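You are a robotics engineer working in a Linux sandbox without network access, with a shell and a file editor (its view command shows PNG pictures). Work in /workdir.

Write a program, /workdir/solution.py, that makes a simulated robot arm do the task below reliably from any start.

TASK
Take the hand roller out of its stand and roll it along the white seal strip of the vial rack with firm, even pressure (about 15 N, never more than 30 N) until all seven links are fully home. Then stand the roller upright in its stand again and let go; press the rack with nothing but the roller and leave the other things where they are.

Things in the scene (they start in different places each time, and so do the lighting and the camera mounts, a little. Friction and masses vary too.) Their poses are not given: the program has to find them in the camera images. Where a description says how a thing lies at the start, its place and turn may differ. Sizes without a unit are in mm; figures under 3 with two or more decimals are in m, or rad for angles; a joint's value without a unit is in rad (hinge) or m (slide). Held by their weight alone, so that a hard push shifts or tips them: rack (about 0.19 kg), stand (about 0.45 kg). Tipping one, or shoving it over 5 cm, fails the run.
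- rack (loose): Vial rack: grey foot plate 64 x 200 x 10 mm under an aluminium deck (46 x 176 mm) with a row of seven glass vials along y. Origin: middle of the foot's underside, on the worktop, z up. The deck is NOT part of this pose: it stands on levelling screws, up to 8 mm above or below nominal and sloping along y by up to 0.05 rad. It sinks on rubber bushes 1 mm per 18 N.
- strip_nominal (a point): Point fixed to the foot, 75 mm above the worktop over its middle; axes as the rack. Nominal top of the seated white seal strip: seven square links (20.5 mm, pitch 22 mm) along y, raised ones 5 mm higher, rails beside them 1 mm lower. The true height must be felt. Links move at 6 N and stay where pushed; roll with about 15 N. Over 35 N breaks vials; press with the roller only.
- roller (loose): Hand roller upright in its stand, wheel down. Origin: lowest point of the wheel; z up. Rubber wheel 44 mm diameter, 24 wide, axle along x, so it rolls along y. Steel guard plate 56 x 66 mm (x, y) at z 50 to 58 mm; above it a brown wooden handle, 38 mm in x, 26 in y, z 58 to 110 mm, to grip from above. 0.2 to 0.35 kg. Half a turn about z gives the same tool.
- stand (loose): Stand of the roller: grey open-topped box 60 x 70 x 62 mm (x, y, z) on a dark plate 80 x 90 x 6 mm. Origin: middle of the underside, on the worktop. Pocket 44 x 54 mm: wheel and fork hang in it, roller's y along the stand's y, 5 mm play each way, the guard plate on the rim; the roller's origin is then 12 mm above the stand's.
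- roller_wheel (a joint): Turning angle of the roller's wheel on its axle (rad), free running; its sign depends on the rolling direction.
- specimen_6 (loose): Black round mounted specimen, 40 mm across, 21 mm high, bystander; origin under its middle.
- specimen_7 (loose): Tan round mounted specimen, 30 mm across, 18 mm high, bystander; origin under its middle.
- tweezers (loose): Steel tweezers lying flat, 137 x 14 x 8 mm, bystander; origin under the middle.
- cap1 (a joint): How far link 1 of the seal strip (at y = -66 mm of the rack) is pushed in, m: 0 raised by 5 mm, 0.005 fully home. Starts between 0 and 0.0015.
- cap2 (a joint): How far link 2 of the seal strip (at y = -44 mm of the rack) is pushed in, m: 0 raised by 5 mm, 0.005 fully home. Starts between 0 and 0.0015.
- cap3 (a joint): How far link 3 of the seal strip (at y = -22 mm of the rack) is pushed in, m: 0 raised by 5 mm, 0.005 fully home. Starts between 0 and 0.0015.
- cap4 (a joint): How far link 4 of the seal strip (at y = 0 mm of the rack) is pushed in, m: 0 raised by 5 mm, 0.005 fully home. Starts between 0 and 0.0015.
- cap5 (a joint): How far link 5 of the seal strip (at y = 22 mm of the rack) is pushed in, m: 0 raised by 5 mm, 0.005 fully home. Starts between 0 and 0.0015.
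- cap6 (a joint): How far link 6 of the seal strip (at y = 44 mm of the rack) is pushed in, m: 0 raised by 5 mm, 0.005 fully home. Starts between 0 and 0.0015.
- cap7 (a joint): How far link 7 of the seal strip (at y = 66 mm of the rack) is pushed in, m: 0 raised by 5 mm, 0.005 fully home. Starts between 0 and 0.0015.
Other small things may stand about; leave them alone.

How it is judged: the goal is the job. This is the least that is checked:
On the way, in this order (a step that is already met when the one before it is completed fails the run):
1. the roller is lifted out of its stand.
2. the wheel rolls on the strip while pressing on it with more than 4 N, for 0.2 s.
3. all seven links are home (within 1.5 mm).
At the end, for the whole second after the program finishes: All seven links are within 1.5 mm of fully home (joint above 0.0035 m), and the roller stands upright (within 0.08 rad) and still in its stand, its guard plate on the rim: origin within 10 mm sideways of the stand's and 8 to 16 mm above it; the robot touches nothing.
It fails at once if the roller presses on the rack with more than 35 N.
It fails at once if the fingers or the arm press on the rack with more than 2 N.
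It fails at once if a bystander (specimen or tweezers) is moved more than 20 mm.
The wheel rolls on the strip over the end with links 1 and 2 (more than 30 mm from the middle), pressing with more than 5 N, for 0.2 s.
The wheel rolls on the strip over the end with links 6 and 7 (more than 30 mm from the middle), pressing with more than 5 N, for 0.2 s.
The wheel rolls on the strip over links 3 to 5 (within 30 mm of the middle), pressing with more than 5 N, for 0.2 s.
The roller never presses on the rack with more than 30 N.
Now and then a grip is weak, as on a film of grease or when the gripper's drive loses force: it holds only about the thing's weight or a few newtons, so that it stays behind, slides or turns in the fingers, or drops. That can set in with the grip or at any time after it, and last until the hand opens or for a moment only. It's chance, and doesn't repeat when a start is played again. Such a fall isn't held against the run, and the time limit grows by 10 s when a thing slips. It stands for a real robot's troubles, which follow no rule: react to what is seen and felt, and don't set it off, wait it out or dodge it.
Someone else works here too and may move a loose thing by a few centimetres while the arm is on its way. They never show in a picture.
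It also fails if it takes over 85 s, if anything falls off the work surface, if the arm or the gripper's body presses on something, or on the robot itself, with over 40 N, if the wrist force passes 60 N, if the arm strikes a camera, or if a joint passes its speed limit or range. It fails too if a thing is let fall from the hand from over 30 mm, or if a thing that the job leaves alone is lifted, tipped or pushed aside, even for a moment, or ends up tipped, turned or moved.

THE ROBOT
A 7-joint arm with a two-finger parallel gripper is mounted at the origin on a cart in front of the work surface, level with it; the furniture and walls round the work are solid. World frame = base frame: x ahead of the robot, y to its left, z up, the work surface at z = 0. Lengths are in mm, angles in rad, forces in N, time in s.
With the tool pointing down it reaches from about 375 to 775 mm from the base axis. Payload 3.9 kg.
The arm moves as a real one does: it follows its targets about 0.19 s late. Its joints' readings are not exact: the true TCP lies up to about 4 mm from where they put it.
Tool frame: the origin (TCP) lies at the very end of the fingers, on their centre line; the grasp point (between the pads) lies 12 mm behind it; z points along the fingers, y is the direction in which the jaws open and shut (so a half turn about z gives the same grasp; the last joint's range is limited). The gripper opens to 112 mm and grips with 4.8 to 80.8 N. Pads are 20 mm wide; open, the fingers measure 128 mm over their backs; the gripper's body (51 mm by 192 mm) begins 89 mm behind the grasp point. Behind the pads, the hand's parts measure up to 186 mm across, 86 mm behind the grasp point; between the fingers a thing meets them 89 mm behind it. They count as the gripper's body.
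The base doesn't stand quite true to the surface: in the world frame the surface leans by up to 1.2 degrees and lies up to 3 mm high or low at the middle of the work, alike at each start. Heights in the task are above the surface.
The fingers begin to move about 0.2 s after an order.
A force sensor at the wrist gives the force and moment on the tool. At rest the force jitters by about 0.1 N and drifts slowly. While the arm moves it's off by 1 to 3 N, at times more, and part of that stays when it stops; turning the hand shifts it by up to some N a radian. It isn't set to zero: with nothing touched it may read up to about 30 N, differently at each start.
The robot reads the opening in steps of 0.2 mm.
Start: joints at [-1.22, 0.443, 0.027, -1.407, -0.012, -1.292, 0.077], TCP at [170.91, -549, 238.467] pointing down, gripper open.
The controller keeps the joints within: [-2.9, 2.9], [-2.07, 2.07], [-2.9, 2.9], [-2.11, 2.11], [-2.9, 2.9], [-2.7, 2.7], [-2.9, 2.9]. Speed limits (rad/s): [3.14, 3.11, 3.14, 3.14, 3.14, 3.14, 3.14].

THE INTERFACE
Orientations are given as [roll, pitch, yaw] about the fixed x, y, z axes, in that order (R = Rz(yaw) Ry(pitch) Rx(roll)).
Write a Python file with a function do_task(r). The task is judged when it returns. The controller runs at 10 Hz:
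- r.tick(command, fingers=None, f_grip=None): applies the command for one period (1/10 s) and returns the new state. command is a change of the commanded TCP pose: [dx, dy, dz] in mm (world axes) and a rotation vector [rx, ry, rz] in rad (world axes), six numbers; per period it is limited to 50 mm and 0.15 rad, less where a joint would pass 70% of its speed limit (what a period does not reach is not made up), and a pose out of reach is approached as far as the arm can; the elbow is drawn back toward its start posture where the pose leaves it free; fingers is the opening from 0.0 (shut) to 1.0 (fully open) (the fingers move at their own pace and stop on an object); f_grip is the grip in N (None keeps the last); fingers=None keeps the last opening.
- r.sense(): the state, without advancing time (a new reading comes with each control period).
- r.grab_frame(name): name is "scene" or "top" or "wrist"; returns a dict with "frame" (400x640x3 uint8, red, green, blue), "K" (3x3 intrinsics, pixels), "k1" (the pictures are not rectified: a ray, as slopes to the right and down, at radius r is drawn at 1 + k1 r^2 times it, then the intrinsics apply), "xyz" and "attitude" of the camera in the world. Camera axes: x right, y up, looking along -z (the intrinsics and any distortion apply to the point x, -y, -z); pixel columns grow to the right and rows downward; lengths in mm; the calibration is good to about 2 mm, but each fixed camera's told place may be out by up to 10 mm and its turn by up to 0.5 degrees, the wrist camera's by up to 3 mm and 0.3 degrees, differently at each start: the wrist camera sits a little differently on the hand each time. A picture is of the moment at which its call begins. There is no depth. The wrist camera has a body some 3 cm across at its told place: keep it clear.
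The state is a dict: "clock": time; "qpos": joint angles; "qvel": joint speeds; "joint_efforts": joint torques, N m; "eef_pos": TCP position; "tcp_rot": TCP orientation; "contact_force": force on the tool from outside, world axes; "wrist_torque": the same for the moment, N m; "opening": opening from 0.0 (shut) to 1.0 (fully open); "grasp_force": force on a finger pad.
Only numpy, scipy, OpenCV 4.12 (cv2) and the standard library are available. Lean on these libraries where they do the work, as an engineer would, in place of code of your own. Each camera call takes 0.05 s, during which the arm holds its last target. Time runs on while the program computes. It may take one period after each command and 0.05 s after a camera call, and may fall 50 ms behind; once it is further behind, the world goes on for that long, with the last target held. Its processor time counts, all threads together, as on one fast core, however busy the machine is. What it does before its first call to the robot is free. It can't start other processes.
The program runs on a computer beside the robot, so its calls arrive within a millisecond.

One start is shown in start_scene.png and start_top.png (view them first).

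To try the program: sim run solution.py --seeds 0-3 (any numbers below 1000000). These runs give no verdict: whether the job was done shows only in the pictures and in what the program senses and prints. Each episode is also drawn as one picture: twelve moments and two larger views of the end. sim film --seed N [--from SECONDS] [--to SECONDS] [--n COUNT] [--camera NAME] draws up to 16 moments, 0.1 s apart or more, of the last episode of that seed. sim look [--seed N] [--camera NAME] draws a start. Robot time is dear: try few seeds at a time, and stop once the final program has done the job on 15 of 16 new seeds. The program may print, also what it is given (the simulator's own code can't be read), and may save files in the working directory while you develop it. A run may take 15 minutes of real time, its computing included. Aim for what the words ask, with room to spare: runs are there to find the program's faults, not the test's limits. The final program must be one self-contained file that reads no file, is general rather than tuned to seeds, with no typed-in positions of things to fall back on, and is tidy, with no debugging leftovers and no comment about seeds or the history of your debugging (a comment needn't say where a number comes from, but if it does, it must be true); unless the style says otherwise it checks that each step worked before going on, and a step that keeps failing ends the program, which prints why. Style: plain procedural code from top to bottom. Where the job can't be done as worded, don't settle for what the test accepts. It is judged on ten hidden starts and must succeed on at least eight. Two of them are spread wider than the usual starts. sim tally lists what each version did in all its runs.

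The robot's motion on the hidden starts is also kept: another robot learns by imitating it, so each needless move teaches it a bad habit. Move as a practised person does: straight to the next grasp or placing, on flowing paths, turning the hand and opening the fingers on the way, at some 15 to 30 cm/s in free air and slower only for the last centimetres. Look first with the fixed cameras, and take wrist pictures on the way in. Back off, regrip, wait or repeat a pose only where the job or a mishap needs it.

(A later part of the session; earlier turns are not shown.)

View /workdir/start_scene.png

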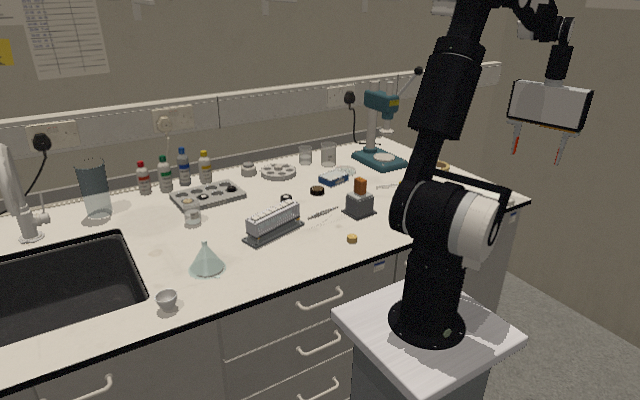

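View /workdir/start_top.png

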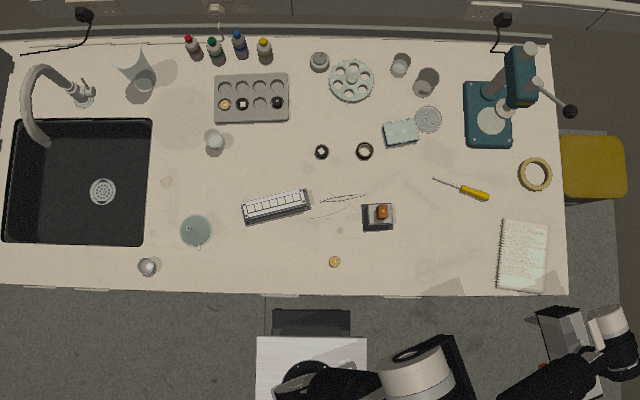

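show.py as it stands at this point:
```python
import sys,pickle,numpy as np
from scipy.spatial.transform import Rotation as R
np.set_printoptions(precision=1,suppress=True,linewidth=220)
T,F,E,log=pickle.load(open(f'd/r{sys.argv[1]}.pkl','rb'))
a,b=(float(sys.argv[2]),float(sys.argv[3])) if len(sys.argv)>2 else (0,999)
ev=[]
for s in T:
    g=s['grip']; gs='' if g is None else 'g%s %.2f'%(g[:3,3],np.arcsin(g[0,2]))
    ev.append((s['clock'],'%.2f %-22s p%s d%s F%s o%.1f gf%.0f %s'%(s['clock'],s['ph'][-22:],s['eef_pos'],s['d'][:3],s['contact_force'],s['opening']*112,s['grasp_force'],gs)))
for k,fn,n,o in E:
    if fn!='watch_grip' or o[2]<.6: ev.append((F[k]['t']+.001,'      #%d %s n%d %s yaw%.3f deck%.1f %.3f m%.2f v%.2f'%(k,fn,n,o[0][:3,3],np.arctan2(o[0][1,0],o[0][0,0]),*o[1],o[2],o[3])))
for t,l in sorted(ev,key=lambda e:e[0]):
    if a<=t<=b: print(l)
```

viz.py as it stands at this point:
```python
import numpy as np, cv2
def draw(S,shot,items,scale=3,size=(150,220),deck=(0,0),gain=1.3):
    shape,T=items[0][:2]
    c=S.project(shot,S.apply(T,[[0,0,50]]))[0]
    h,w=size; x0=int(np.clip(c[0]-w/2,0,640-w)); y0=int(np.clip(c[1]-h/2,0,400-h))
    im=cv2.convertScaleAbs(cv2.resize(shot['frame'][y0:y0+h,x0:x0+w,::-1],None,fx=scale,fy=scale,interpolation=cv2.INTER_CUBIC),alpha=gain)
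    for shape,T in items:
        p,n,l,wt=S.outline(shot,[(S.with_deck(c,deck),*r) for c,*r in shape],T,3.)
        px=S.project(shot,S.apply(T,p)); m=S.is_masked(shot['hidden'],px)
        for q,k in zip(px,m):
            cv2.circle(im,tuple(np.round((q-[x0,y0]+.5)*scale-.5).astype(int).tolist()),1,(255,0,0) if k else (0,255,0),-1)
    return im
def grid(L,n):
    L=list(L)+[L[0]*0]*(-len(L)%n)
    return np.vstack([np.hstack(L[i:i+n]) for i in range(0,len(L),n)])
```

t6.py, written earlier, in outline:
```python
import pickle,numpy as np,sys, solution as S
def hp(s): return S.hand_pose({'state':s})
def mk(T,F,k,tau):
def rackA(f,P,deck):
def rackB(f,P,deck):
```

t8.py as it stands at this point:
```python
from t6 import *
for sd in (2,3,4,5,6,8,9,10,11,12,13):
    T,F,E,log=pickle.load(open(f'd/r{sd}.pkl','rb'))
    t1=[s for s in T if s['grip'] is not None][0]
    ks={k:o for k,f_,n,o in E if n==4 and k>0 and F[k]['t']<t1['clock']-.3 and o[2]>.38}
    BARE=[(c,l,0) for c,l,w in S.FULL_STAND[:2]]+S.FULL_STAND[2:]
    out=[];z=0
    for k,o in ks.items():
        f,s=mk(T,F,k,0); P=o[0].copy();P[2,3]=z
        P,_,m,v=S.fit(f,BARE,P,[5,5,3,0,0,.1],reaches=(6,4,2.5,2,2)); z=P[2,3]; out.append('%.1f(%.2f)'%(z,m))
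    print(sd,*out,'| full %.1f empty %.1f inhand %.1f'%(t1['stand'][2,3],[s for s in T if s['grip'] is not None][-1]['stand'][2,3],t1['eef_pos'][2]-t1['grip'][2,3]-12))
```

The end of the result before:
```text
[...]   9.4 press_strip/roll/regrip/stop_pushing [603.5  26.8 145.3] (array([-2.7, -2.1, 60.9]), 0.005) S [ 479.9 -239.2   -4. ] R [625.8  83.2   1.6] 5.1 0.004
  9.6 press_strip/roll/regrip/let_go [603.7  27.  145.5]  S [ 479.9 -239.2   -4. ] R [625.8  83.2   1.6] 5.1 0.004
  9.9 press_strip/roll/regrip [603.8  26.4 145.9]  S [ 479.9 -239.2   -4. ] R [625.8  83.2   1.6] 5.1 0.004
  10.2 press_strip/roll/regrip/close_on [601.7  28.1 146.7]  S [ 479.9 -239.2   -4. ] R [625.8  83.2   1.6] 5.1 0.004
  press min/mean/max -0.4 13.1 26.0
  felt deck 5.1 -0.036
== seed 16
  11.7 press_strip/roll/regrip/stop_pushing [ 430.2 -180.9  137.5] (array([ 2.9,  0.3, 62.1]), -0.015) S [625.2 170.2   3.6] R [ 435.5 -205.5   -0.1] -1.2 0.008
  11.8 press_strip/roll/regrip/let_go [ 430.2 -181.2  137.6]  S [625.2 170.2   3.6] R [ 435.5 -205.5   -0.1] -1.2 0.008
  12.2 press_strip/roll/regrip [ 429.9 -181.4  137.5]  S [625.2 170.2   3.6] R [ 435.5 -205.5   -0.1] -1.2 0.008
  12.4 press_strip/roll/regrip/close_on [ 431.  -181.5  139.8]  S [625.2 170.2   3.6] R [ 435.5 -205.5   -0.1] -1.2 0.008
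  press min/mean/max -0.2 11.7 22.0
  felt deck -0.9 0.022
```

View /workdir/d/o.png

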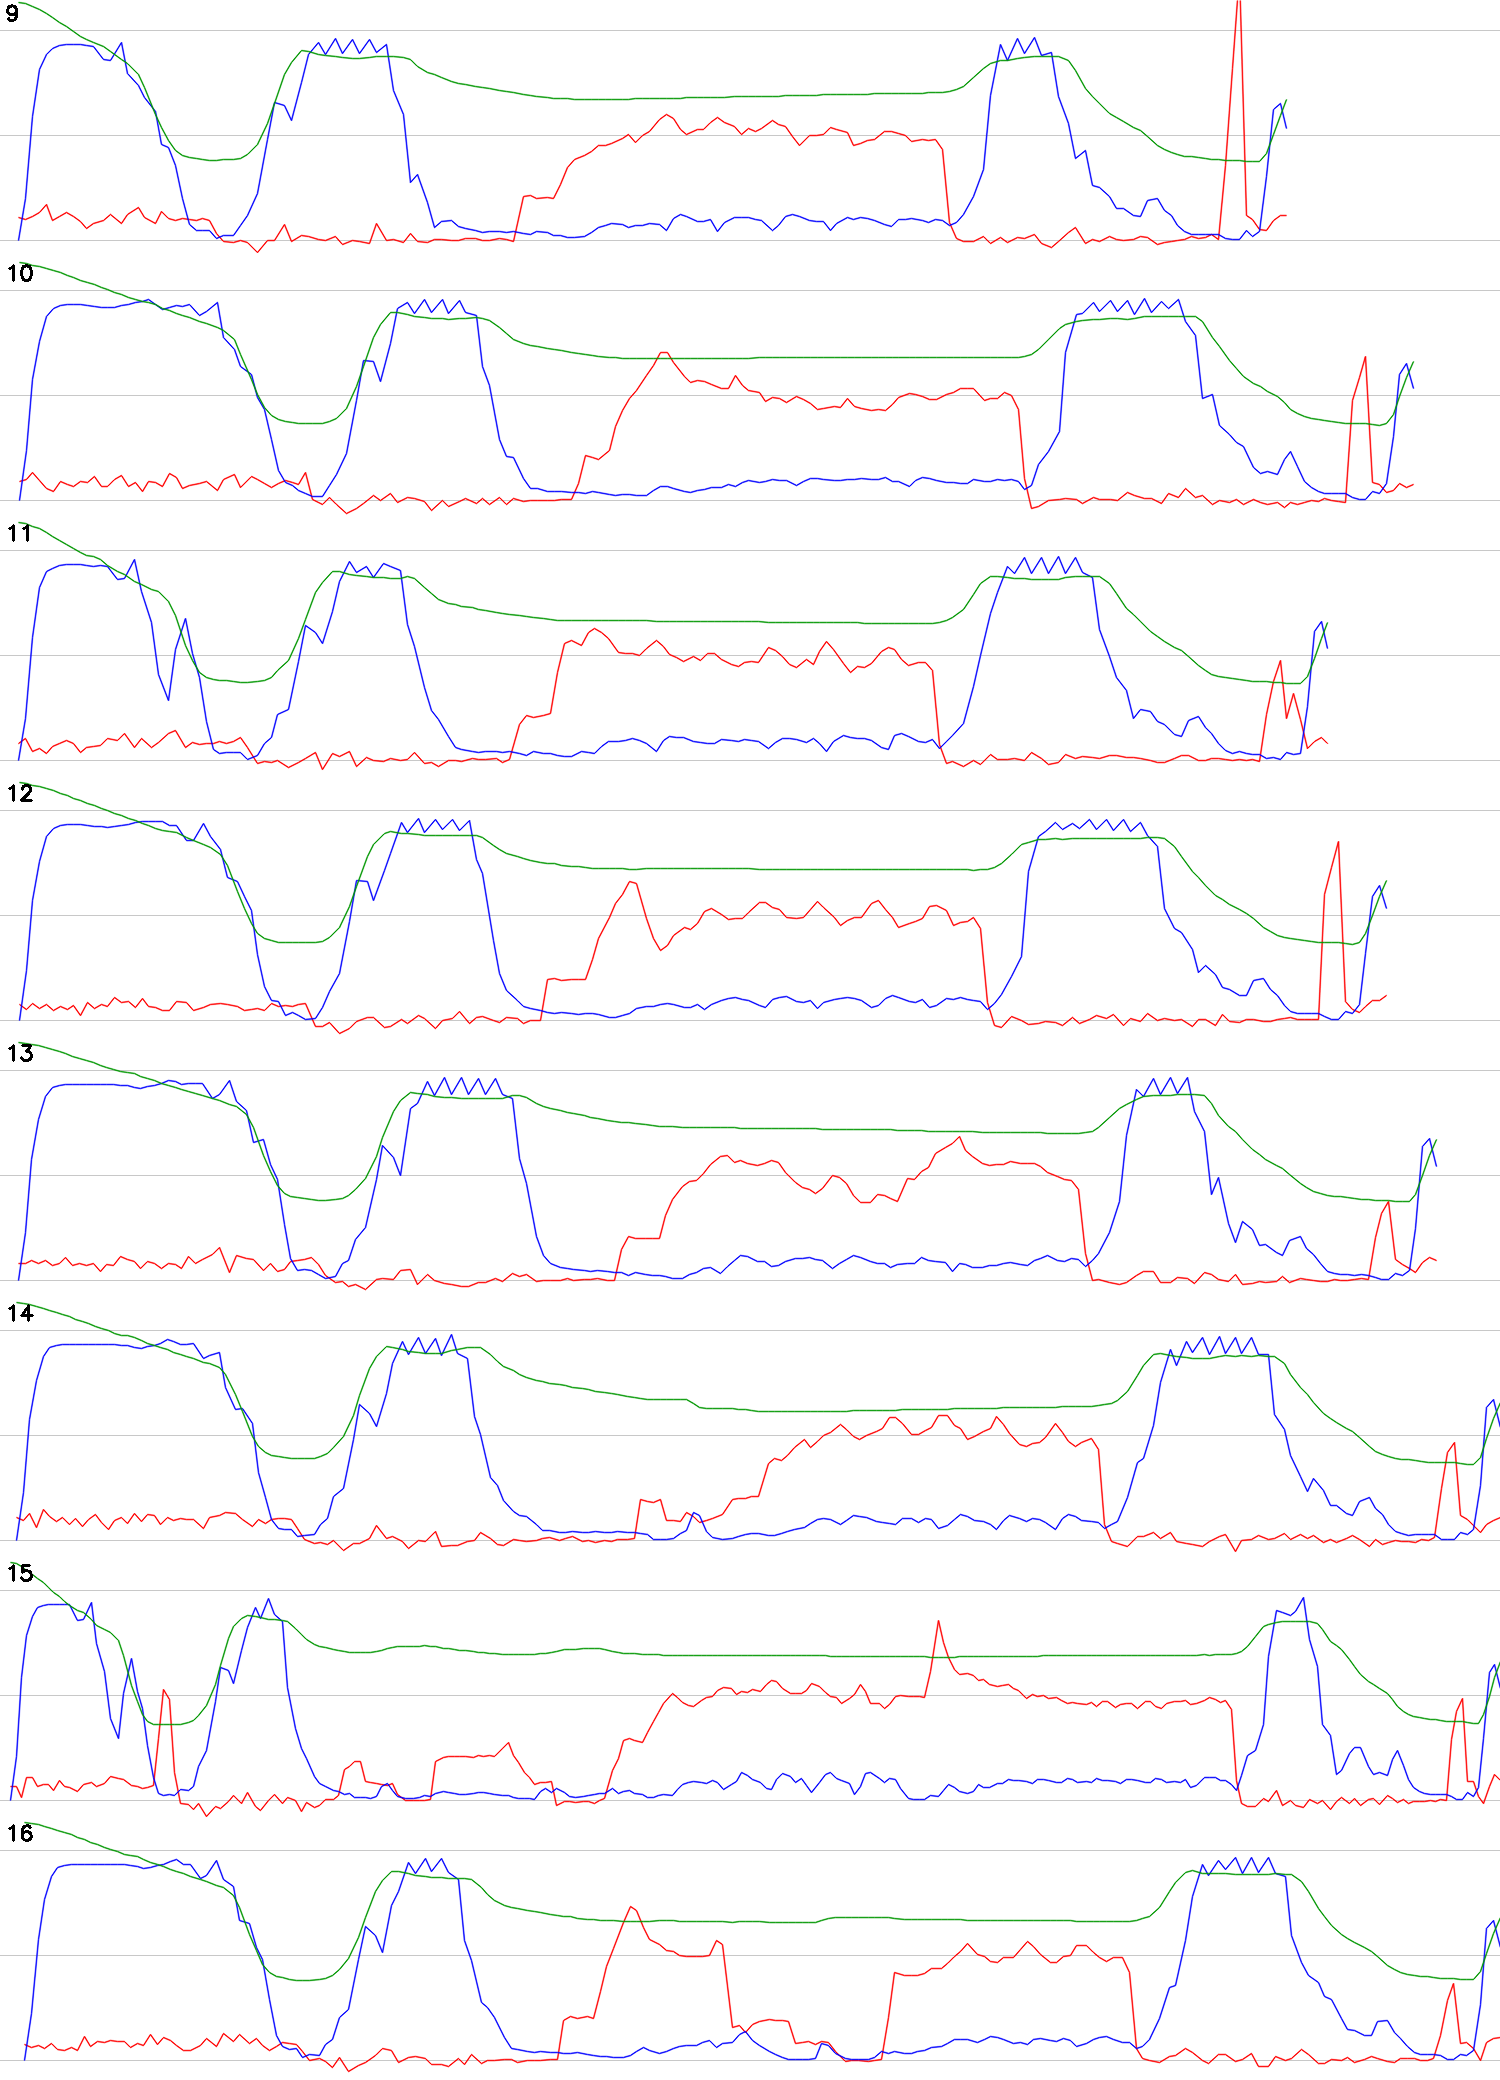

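```bash
cd /workdir; python3 show.py 15 0.5 3.6 | grep -E '#'; python3 show.py 15 25 30 | grep -E 'n4'; python3 show.py 15 5 10.5 | grep -v '#' | cut -c1-150 | sed 's/  */ /g' | awk 'NR%2'; python3 - <<'E'
import pickle,cv2,numpy as np,solution as S
from viz import *
O=[]
for sd in (11,15):
    T,F,E,log=pickle.load(open(f'd/r{sd}.pkl','rb'))
    t1=[s for s in T if s['grip'] is not None][0]
    for k,o in list({k:o for k,f_,n,o in E if n==4 and k>0 and F[k]['t']<t1['clock']-.3}.items())[-3:]:
        O.append(draw(S,S.prepare(dict(F[k])),[(S.FULL_STAND,o[0])],5,(130,130)))
cv2.imwrite('d/o.png',grid(O,3))
E
```

View /workdir/d/o.png

```text
      #1 locate n4 [ 482.2 -233.9    0.6] yaw-0.068 deck0.0 0.000 m0.51 v1.00
      #1 fit_roller n2 [ 482.1 -233.4   12.3] yaw-0.073 deck0.0 0.000 m0.32 v1.00
      #1 fit_roller n3 [ 481.8 -233.3   12.2] yaw-0.073 deck0.0 0.000 m0.29 v1.00
      #2 locate n4 [ 483.1 -232.4    0.2] yaw-0.060 deck0.0 0.000 m0.67 v1.00
      #2 locate n4 [ 483.1 -232.7    0.1] yaw-0.071 deck0.0 0.000 m0.65 v1.00
      #2 fit_roller n2 [ 481.5 -232.4   12. ] yaw-0.059 deck0.0 0.000 m0.32 v1.00
      #2 fit_roller n3 [ 481.5 -232.5   12. ] yaw-0.059 deck0.0 0.000 m0.31 v1.00
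      #3 locate n4 [ 482.3 -236.    -1. ] yaw-0.079 deck0.0 0.000 m0.70 v1.00
      #3 fit_roller n2 [ 480.3 -235.4   10.3] yaw-0.084 deck0.0 0.000 m0.42 v1.00
      #3 fit_roller n3 [ 479.8 -235.6   10.4] yaw-0.083 deck0.0 0.000 m0.43 v1.00
      #4 locate n4 [ 481.  -238.1   -1.9] yaw-0.081 deck0.0 0.000 m0.74 v0.99
      #4 fit_roller n2 [ 478.7 -237.7    8.5] yaw-0.077 deck0.0 0.000 m0.55 v1.00
      #4 fit_roller n3 [ 478.4 -237.8    8.3] yaw-0.077 deck0.0 0.000 m0.51 v0.99
      #5 locate n4 [ 479.9 -239.2   -4. ] yaw-0.078 deck0.0 0.000 m0.76 v0.95
      #5 fit_roller n2 [ 477.2 -238.8    6.2] yaw-0.063 deck0.0 0.000 m0.75 v1.00
      #5 fit_roller n3 [ 476.9 -238.8    6. ] yaw-0.062 deck0.0 0.000 m0.71 v0.99
      #6 fit_roller n2 [ 478.  -236.7   13.3] yaw-0.068 deck0.0 0.000 m0.84 v0.90
      #6 fit_roller n3 [ 478.6 -236.5   14.5] yaw-0.068 deck0.0 0.000 m0.87 v0.88
      #55 locate n4 [ 480.7 -239.6    4.8] yaw-0.082 deck0.0 0.000 m0.73 v0.97
5.00 press_strip/carry p[556.3 -74.1 181. ] d[17.8 38. -0.7] F[-2. -1. 0.9] o25.6 gf65 g[ 2.7 -2.4 61.3] -0.00
5.25 press_strip/carry p[582.9 -15.2 179.6] d[ 6.9 17.6 -1.8] F[-1.5 -1. 0.5] o25.6 gf65 g[ 2.7 -2.4 61.3] -0.00
5.50 press_strip/touch_down p[592.1 12.6 171.2] d[ 0.6 0.8 -7.6] F[-2.8 -0.9 0.9] o25.6 gf65 g[ 2.7 -2.4 61.3] -0.00
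5.70 press_strip/touch_down p[597.3 18.9 160.8] d[ 0. 0. -1.8] F[-2.1 -1.1 0.6] o25.6 gf65 g[ 2.7 -2.4 61.3] -0.00
5.95 press_strip/touch_down p[596.9 16.9 153.9] d[-0.1 -1. -1.1] F[-2.4 -1.7 0.2] o25.6 gf65 g[ 2.7 -2.4 61.3] -0.00
6.20 press_strip/touch_down p[596.2 15.7 150.3] d[ 0. 0. -1.7] F[-2.5 -1.1 1. ] o25.6 gf65 g[ 2.7 -2.4 61.3] -0.00
6.40 press_strip/touch_down p[596.2 15.8 148.3] d[ 0. 0. -1.1] F[-2.4 -1.4 5.3] o25.8 gf21 g[ 2.7 -2.4 61.3] -0.00
6.60 rip/roll/regrip/let_go p[595.7 15.7 147.2] d[0. 0. 0.] F[-2. -1.1 6.5] o25.8 gf21 
6.80 rip/roll/regrip/let_go p[595.4 15.5 147.5] d[0. 0. 0.] F[-2.5 -1.1 3.6] o31.5 gf0 
7.00 ress_strip/roll/regrip p[595.8 15.5 148.1] d[2.4 0.9 4.3] F[-2.5 -1.3 3.4] o32.9 gf0 
7.20 p/roll/regrip/close_on p[598.1 16.3 151.5] d[0. 0. 0.] F[-1.9 -1.7 3.1] o32.9 gf0 
7.40 p/roll/regrip/close_on p[598.9 16.6 153.2] d[0. 0. 0.] F[-2.4 -0.4 1.8] o25.8 gf61 
7.70 press_strip/roll p[599.1 16.9 153.8] d[ 0.3 0.8 -0.7] F[-2.3 -1.3 0.9] o25.8 gf37 g[-1.4 -2.4 66.3] -0.00
7.90 press_strip/roll p[599.3 17.9 154.2] d[ 0.2 0.6 -0.7] F[-2.3 -1.6 0.8] o25.8 gf37 g[-1.4 -2.4 66.3] -0.00
8.10 press_strip/roll p[599.5 18.9 153.2] d[ 0.2 0.6 -0.7] F[-3.1 -1.2 6.5] o25.8 gf37 g[-1.4 -2.4 66.3] -0.00
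8.35 press_strip/roll p[600.7 20.3 151.1] d[ 0.2 0.6 -0.5] F[-3. -1.5 7.2] o25.8 gf37 g[-1.4 -2.4 66.3] -0.00
8.55 press_strip/roll p[601.1 20.9 149.7] d[ 0.2 0.6 -0.6] F[-3.1 -3.4 7.2] o25.8 gf37 g[-1.4 -2.4 66.3] -0.00
8.80 press_strip/roll p[601.6 22.4 148.2] d[ 0.3 0.8 -0.6] F[-3. -3.8 7. ] o25.8 gf37 g[-2.4 -2. 64.4] 0.00
9.00 press_strip/roll p[602.3 24.4 147.3] d[ 0.2 0.6 -0.5] F[-2.8 -2.9 7.3] o25.8 gf37 g[-2.4 -2. 64.4] 0.00
9.20 press_strip/roll p[602.8 25.6 146.1] d[ 0.2 0.6 -0.5] F[-2.7 -2.5 7.2] o25.8 gf37 g[-2.4 -2. 64.4] 0.00
9.45 ll/regrip/stop_pushing p[603.5 26.8 145.3] d[-0.2 -1.2 1.6] F[-2.9 -2. 9.3] o25.8 gf37 g[-2.7 -2.1 60.9] 0.01
9.65 rip/roll/regrip/let_go p[603.8 26.7 145.6] d[0. 0. 0.] F[-2.8 -1.5 6.4] o25.8 gf37 
9.85 rip/roll/regrip/let_go p[603.8 26.4 145.8] d[0. 0. 0.] F[-2.5 -1.2 4.2] o32.9 gf0 
10.05 ress_strip/roll/regrip p[603. 27. 146.3] d[-0.5 0.8 1.7] F[-2. -1.2 3.5] o32.9 gf0 
10.25 p/roll/regrip/close_on p[601. 28.7 147.2] d[0. 0. 0.] F[-2.5 -1.3 3.7] o32.9 gf0 
10.50 press_strip/roll p[601. 28.9 150.5] d[ 0.2 0.4 -0.7] F[-2.3 -1.3 0.8] o25.6 gf65 g[ 1.1 -2.3 63.2] -0.01
```

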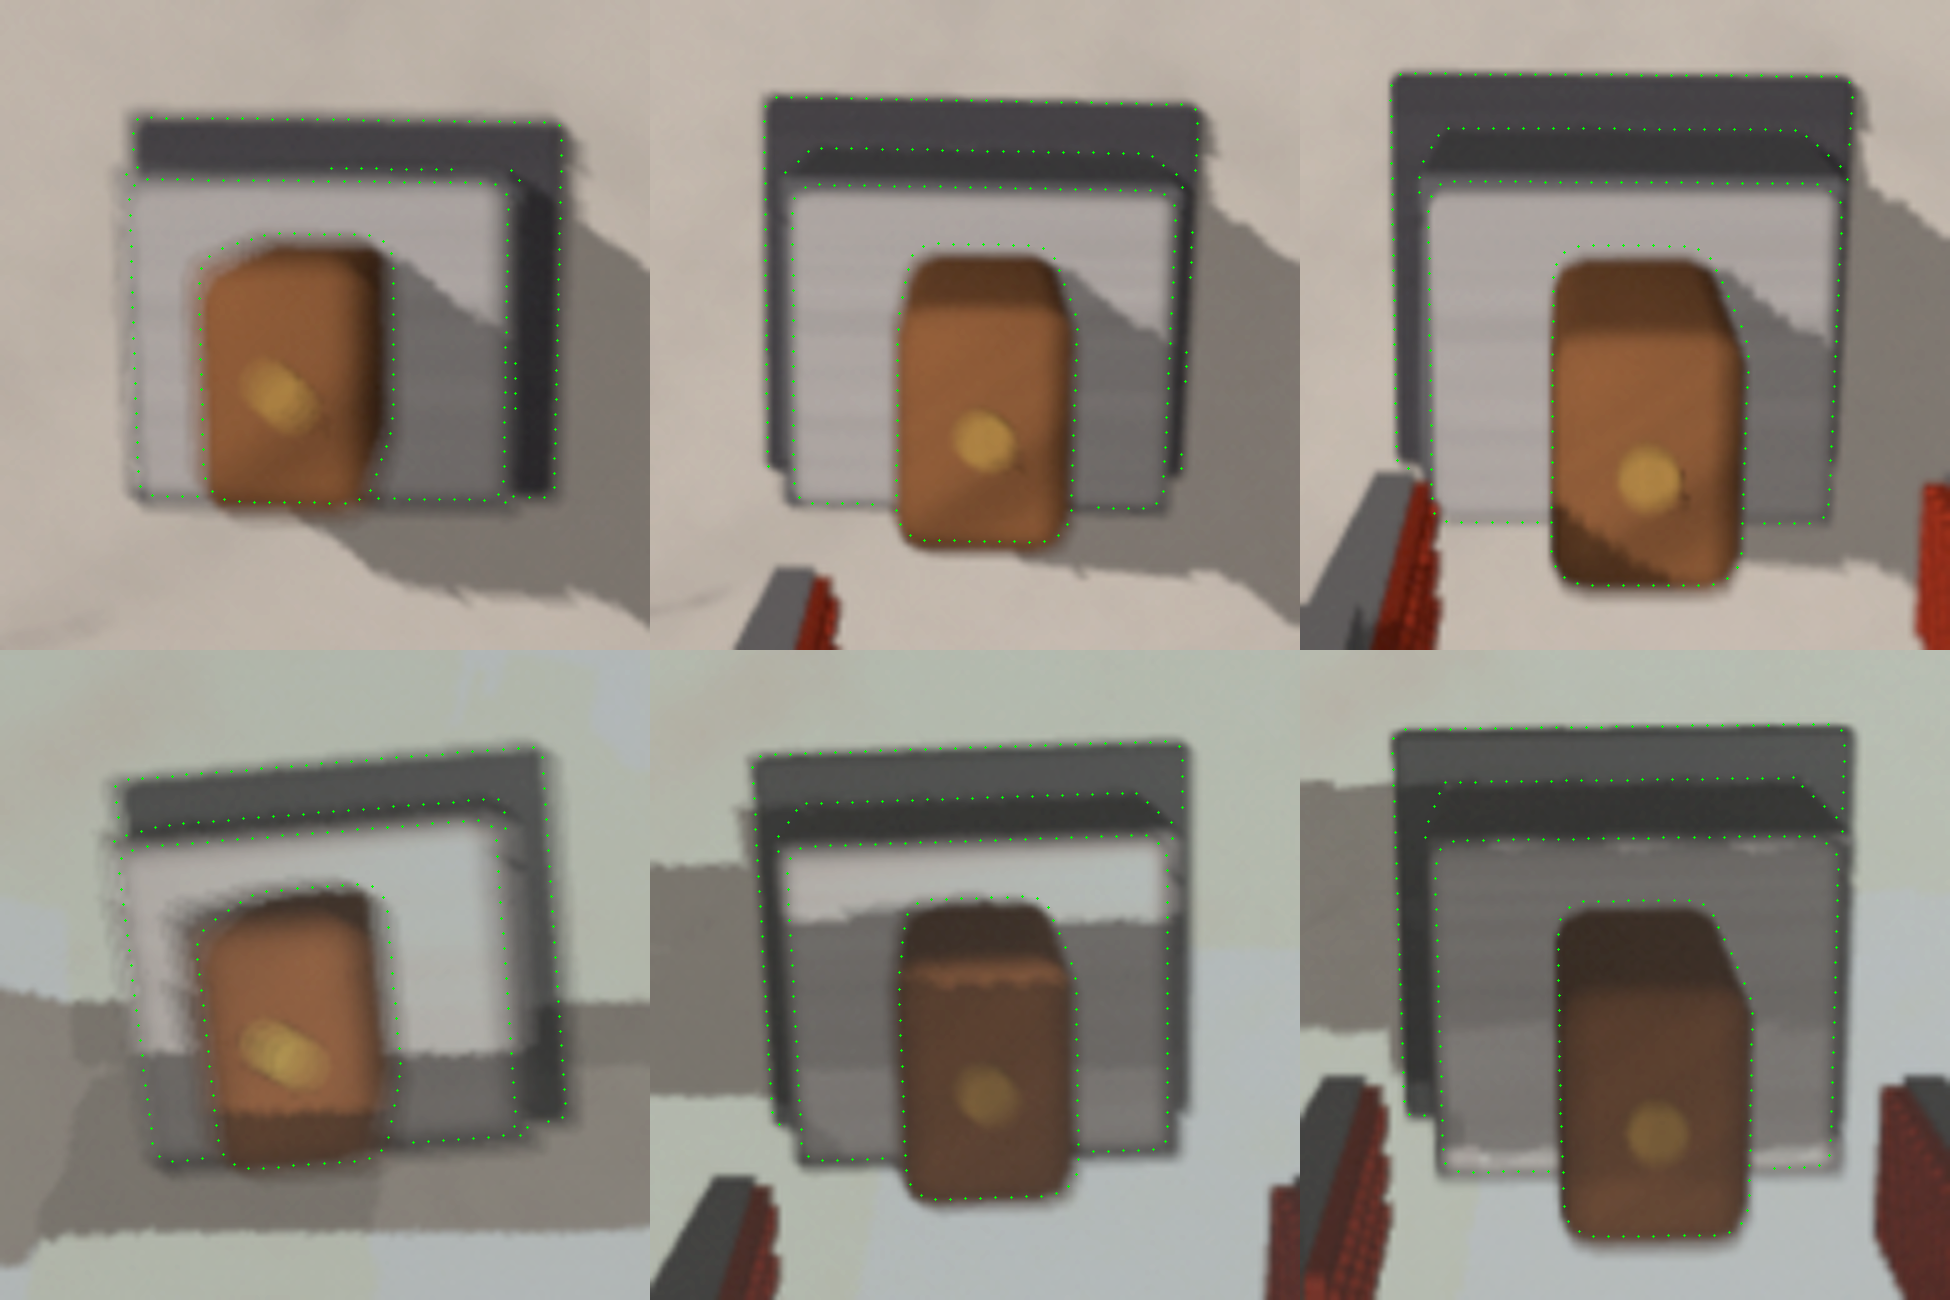

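```bash
cd /workdir; cat > t9.py <<'E'
from t6 import *
for sd in (11,15,14,16,9):
    T,F,E,log=pickle.load(open(f'd/r{sd}.pkl','rb'))
    ks={k:o for k,f_,n,o in E if n==4 and k>0 and o[2]>.38}
    t1=[s for s in T if s['grip'] is not None]; print(sd)
    for k,o in ks.items():
        f,s=mk(T,F,k,0); i=[j for j,x in enumerate(T) if x is s][0]; v=(T[i]['eef_pos']-T[i-1]['eef_pos'])/(T[i]['clock']-T[i-1]['clock'])
        sh=S.FULL_STAND if s['grip'] is None else S.EMPTY_STAND; out=[]
        for z in (-4,6):
            P=o[0].copy(); ray=f['xyz']-P[:3,3]; P[:3,3]+=ray/ray[2]*(z-P[2,3])
            for _ in range(4): P,_,m,vv=S.fit(f,sh,P,[5,5,4,0,0,.1],reaches=(4,2.5,2))
            out.append('%s %.2f'%(P[:3,3],m))
        print('  ',k,'full' if s['grip'] is None else 'empty',v.round(),*out,'cam-tcp %.1f'%(f['xyz'][2]-s['eef_pos'][2]))
E
python3 t9.py
```

```text
11
   1 full [197. 187. -55.] [ 571.4 -223.7   -9.8] 0.67 [ 570.4 -226.4    2.2] 0.65 cam-tcp 191.6
   2 full [206. 154. -34.] [ 572.2 -228.8   -5.3] 0.68 [ 572.2 -228.8   -3.4] 0.67 cam-tcp 191.5
   3 full [194. 139. -32.] [ 571.1 -231.4   -6.2] 0.62 [ 571.  -231.4   -2.6] 0.63 cam-tcp 192.0
   4 full [ 92.  77. -25.] [ 570.1 -233.     4.5] 0.78 [ 570.1 -233.     4.6] 0.79 cam-tcp 191.8
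   5 full [  69.   -8. -142.] [ 569.7 -233.4    1.3] 0.76 [ 569.7 -233.5    1.8] 0.76 cam-tcp 191.9
   37 empty [  -7. -266.   -1.] [ 572.  -233.3    6.8] 0.74 [ 572.1 -233.     7.2] 0.75 cam-tcp 190.3
   38 empty [ -10. -266.   14.] [ 570.4 -238.9    6. ] 0.75 [ 570.5 -238.9    6.2] 0.74 cam-tcp 190.6
   39 empty [  10. -267.    3.] [ 570.9 -234.3    5.5] 0.77 [ 570.9 -234.2    5.6] 0.78 cam-tcp 191.6
   40 empty [ -12. -185.   -1.] [ 569.1 -235.8    0.4] 0.92 [ 569.4 -235.8    3. ] 0.91 cam-tcp 191.8
   41 empty [ 14. -67. -96.] [ 569.5 -233.8    3.7] 0.99 [ 569.6 -234.     5.4] 0.98 cam-tcp 191.5
   42 empty [ -7.   2. -71.] [ 569.5 -233.4    5.1] 0.89 [ 569.5 -233.4    5.1] 0.89 cam-tcp 191.2
   45 full [  4.   1. 160.] [ 570.4 -223.4   -3.2] 0.58 [ 570.6 -223.5   -1.2] 0.55 cam-tcp 190.7
15
   1 full [194. 195. -45.] [ 482.6 -230.1   -4.2] 0.52 [ 482.2 -233.8    0.7] 0.53 cam-tcp 191.3
   2 full [187. 176. -23.] [ 483.1 -232.3   -1.7] 0.66 [ 483.1 -232.3   -0.2] 0.64 cam-tcp 191.8
   3 full [137. 169. -52.] [ 482.2 -236.2   -4.1] 0.72 [ 482.3 -236.1   -3. ] 0.75 cam-tcp 191.4
   4 full [ 86.  75. -24.] [ 480.9 -238.2   -2.7] 0.69 [ 481.4 -238.7    4.4] 0.72 cam-tcp 191.5
   5 full [  43.   -8. -146.] [ 479.7 -239.    -5.3] 0.82 [ 480.7 -239.8    3.5] 0.74 cam-tcp 192.1
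   47 empty [ -91. -182.   23.] [ 480.9 -242.8    3.1] 0.75 [ 481.  -242.7    3.2] 0.74 cam-tcp 191.5
   48 empty [-107. -246.    4.] [ 480.2 -242.1    3.7] 0.77 [ 480.3 -242.     3.9] 0.76 cam-tcp 191.1
   49 empty [-109. -246.    1.] [ 479.2 -241.2    3.9] 0.85 [ 479.2 -241.2    4. ] 0.86 cam-tcp 191.5
   50 empty [ -97. -207.   -0.] [ 478.5 -242.5   -0.8] 0.71 [ 479.6 -241.     5.7] 0.73 cam-tcp 192.0
   51 empty [-37. -80. -62.] [ 480.1 -240.4    4.1] 0.85 [ 480.2 -240.4    4.6] 0.85 cam-tcp 192.6
   52 empty [  2.  -2. -43.] [ 480.8 -239.7    5.3] 0.84 [ 480.9 -239.7    6.1] 0.84 cam-tcp 192.2
   55 full [  4.   1. 159.] [ 480.4 -239.2    1.8] 0.72 [ 481.  -239.9    8.2] 0.74 cam-tcp 191.7
14
   1 full [144. 239. -22.] [618.7 191.6   5.2] 0.61 [618.7 191.6   5.2] 0.61 cam-tcp 191.9
   2 full [144. 221. -13.] [618.9 190.9   7.7] 0.69 [618.9 190.9   7.8] 0.70 cam-tcp 191.9
   3 full [ 98. 182. -67.] [619.6 191.    8.2] 0.70 [619.6 191.    8.3] 0.69 cam-tcp 192.0
   4 full [  61.   42. -172.] [619.4 190.4   5.4] 0.58 [619.4 190.4   5.4] 0.57 cam-tcp 191.9
   41 empty [ 76. 255.   3.] [617.7 193.2   3. ] 0.84 [617.7 193.2   3. ] 0.84 cam-tcp 191.2
   42 empty [ 78. 255.   4.] [618.3 191.9   4.3] 0.81 [618.3 191.9   4.3] 0.81 cam-tcp 191.2
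   43 empty [ 72. 255.   8.] [618.9 191.    4.7] 0.74 [618.9 191.1   4.7] 0.74 cam-tcp 192.0
   44 empty [ 43. 175.   1.] [619.4 191.    7.3] 0.76 [619.4 191.    7.4] 0.77 cam-tcp 192.6
   45 empty [  11.   64. -102.] [619.2 190.5   4.4] 0.69 [619.3 190.5   4.8] 0.69 cam-tcp 192.2
   46 empty [ -1. -22. -85.] [619.2 190.6   3.3] 0.71 [619.2 190.6   3.2] 0.71 cam-tcp 192.0
   49 full [  4.  -3. 161.] [618.4 190.9  -4.4] 0.71 [619.2 190.6   3.2] 0.62 cam-tcp 191.5
16
   1 full [151. 234. -23.] [624.5 172.4   2.1] 0.73 [624.5 172.3   2.2] 0.73 cam-tcp 191.9
   2 full [149. 217. -15.] [624.5 171.2   2.5] 0.73 [624.5 171.2   2.6] 0.75 cam-tcp 191.8
   3 full [134. 219. -17.] [625.3 170.3   3.7] 0.75 [625.3 170.3   3.8] 0.75 cam-tcp 191.9
   4 full [  50.  146. -125.] [625.2 170.2   4.1] 0.81 [625.2 170.2   4.1] 0.80 cam-tcp 191.7
   39 empty [108. 243.   2.] [623.7 172.6   3.7] 0.86 [623.7 172.6   3.7] 0.86 cam-tcp 192.1
   40 empty [110. 244.   5.] [624.4 171.8   4. ] 0.93 [624.4 171.8   4. ] 0.93 cam-tcp 192.1
   41 empty [105. 245.   8.] [625.1 170.6   6.2] 0.96 [625.1 170.6   6.3] 0.96 cam-tcp 192.5
   42 empty [ 65. 166.   1.] [625.2 170.3   4.2] 0.94 [625.2 170.5   5.4] 0.91 cam-tcp 193.1
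   43 empty [  23.   61. -101.] [625.3 170.3   5.4] 0.93 [625.3 170.3   5.8] 0.93 cam-tcp 193.1
   44 empty [ -3. -19. -85.] [625.  170.5   4.7] 0.86 [625.  170.5   4.8] 0.86 cam-tcp 192.8
   47 full [  4.  -2. 161.] [624.8 170.7   0.6] 0.85 [625.  170.7   2.9] 0.82 cam-tcp 192.4
9
   1 full [213. 174. -22.] [ 504.2 -260.3    1.6] 0.58 [ 504.1 -260.3    1.7] 0.58 cam-tcp 191.7
   2 full [184. 171. -54.] [ 504.8 -262.1    3.2] 0.65 [ 504.8 -262.1    3.2] 0.64 cam-tcp 191.6
   3 full [182. 147. -39.] [ 505.5 -263.5    4.1] 0.69 [ 505.6 -263.3    6.9] 0.71 cam-tcp 191.4
   4 full [ 130.   83. -133.] [ 504.7 -263.7   -0.2] 0.66 [ 505.3 -264.3    5.8] 0.66 cam-tcp 192.1
   35 empty [ -50. -252.    1.] [ 505.3 -267.9    2.5] 0.85 [ 505.4 -267.6    2.8] 0.85 cam-tcp 190.0
   36 empty [ -66. -257.    9.] [ 505.  -266.8    3.2] 0.88 [ 505.1 -266.8    3.2] 0.88 cam-tcp 190.2
   37 empty [ -44. -260.    2.] [ 505.3 -265.8    4.1] 0.95 [ 505.3 -265.8    4.2] 0.94 cam-tcp 190.7
   38 empty [ -42. -200.    2.] [ 505.  -265.1    4.3] 0.90 [ 505.1 -265.1    4.7] 0.90 cam-tcp 191.2
   39 empty [ 42. -54. -94.] [ 505.2 -264.1    5.1] 0.86 [ 505.3 -264.2    6.3] 0.89 cam-tcp 191.9
   40 empty [ -3.  13. -73.] [ 505.1 -264.     4.4] 0.88 [ 505.1 -264.     4.3] 0.87 cam-tcp 191.5
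   43 full [  3.  -2. 159.] [ 504.6 -263.7    0.6] 0.67 [ 505.  -264.2    5.2] 0.75 cam-tcp 191.1
```

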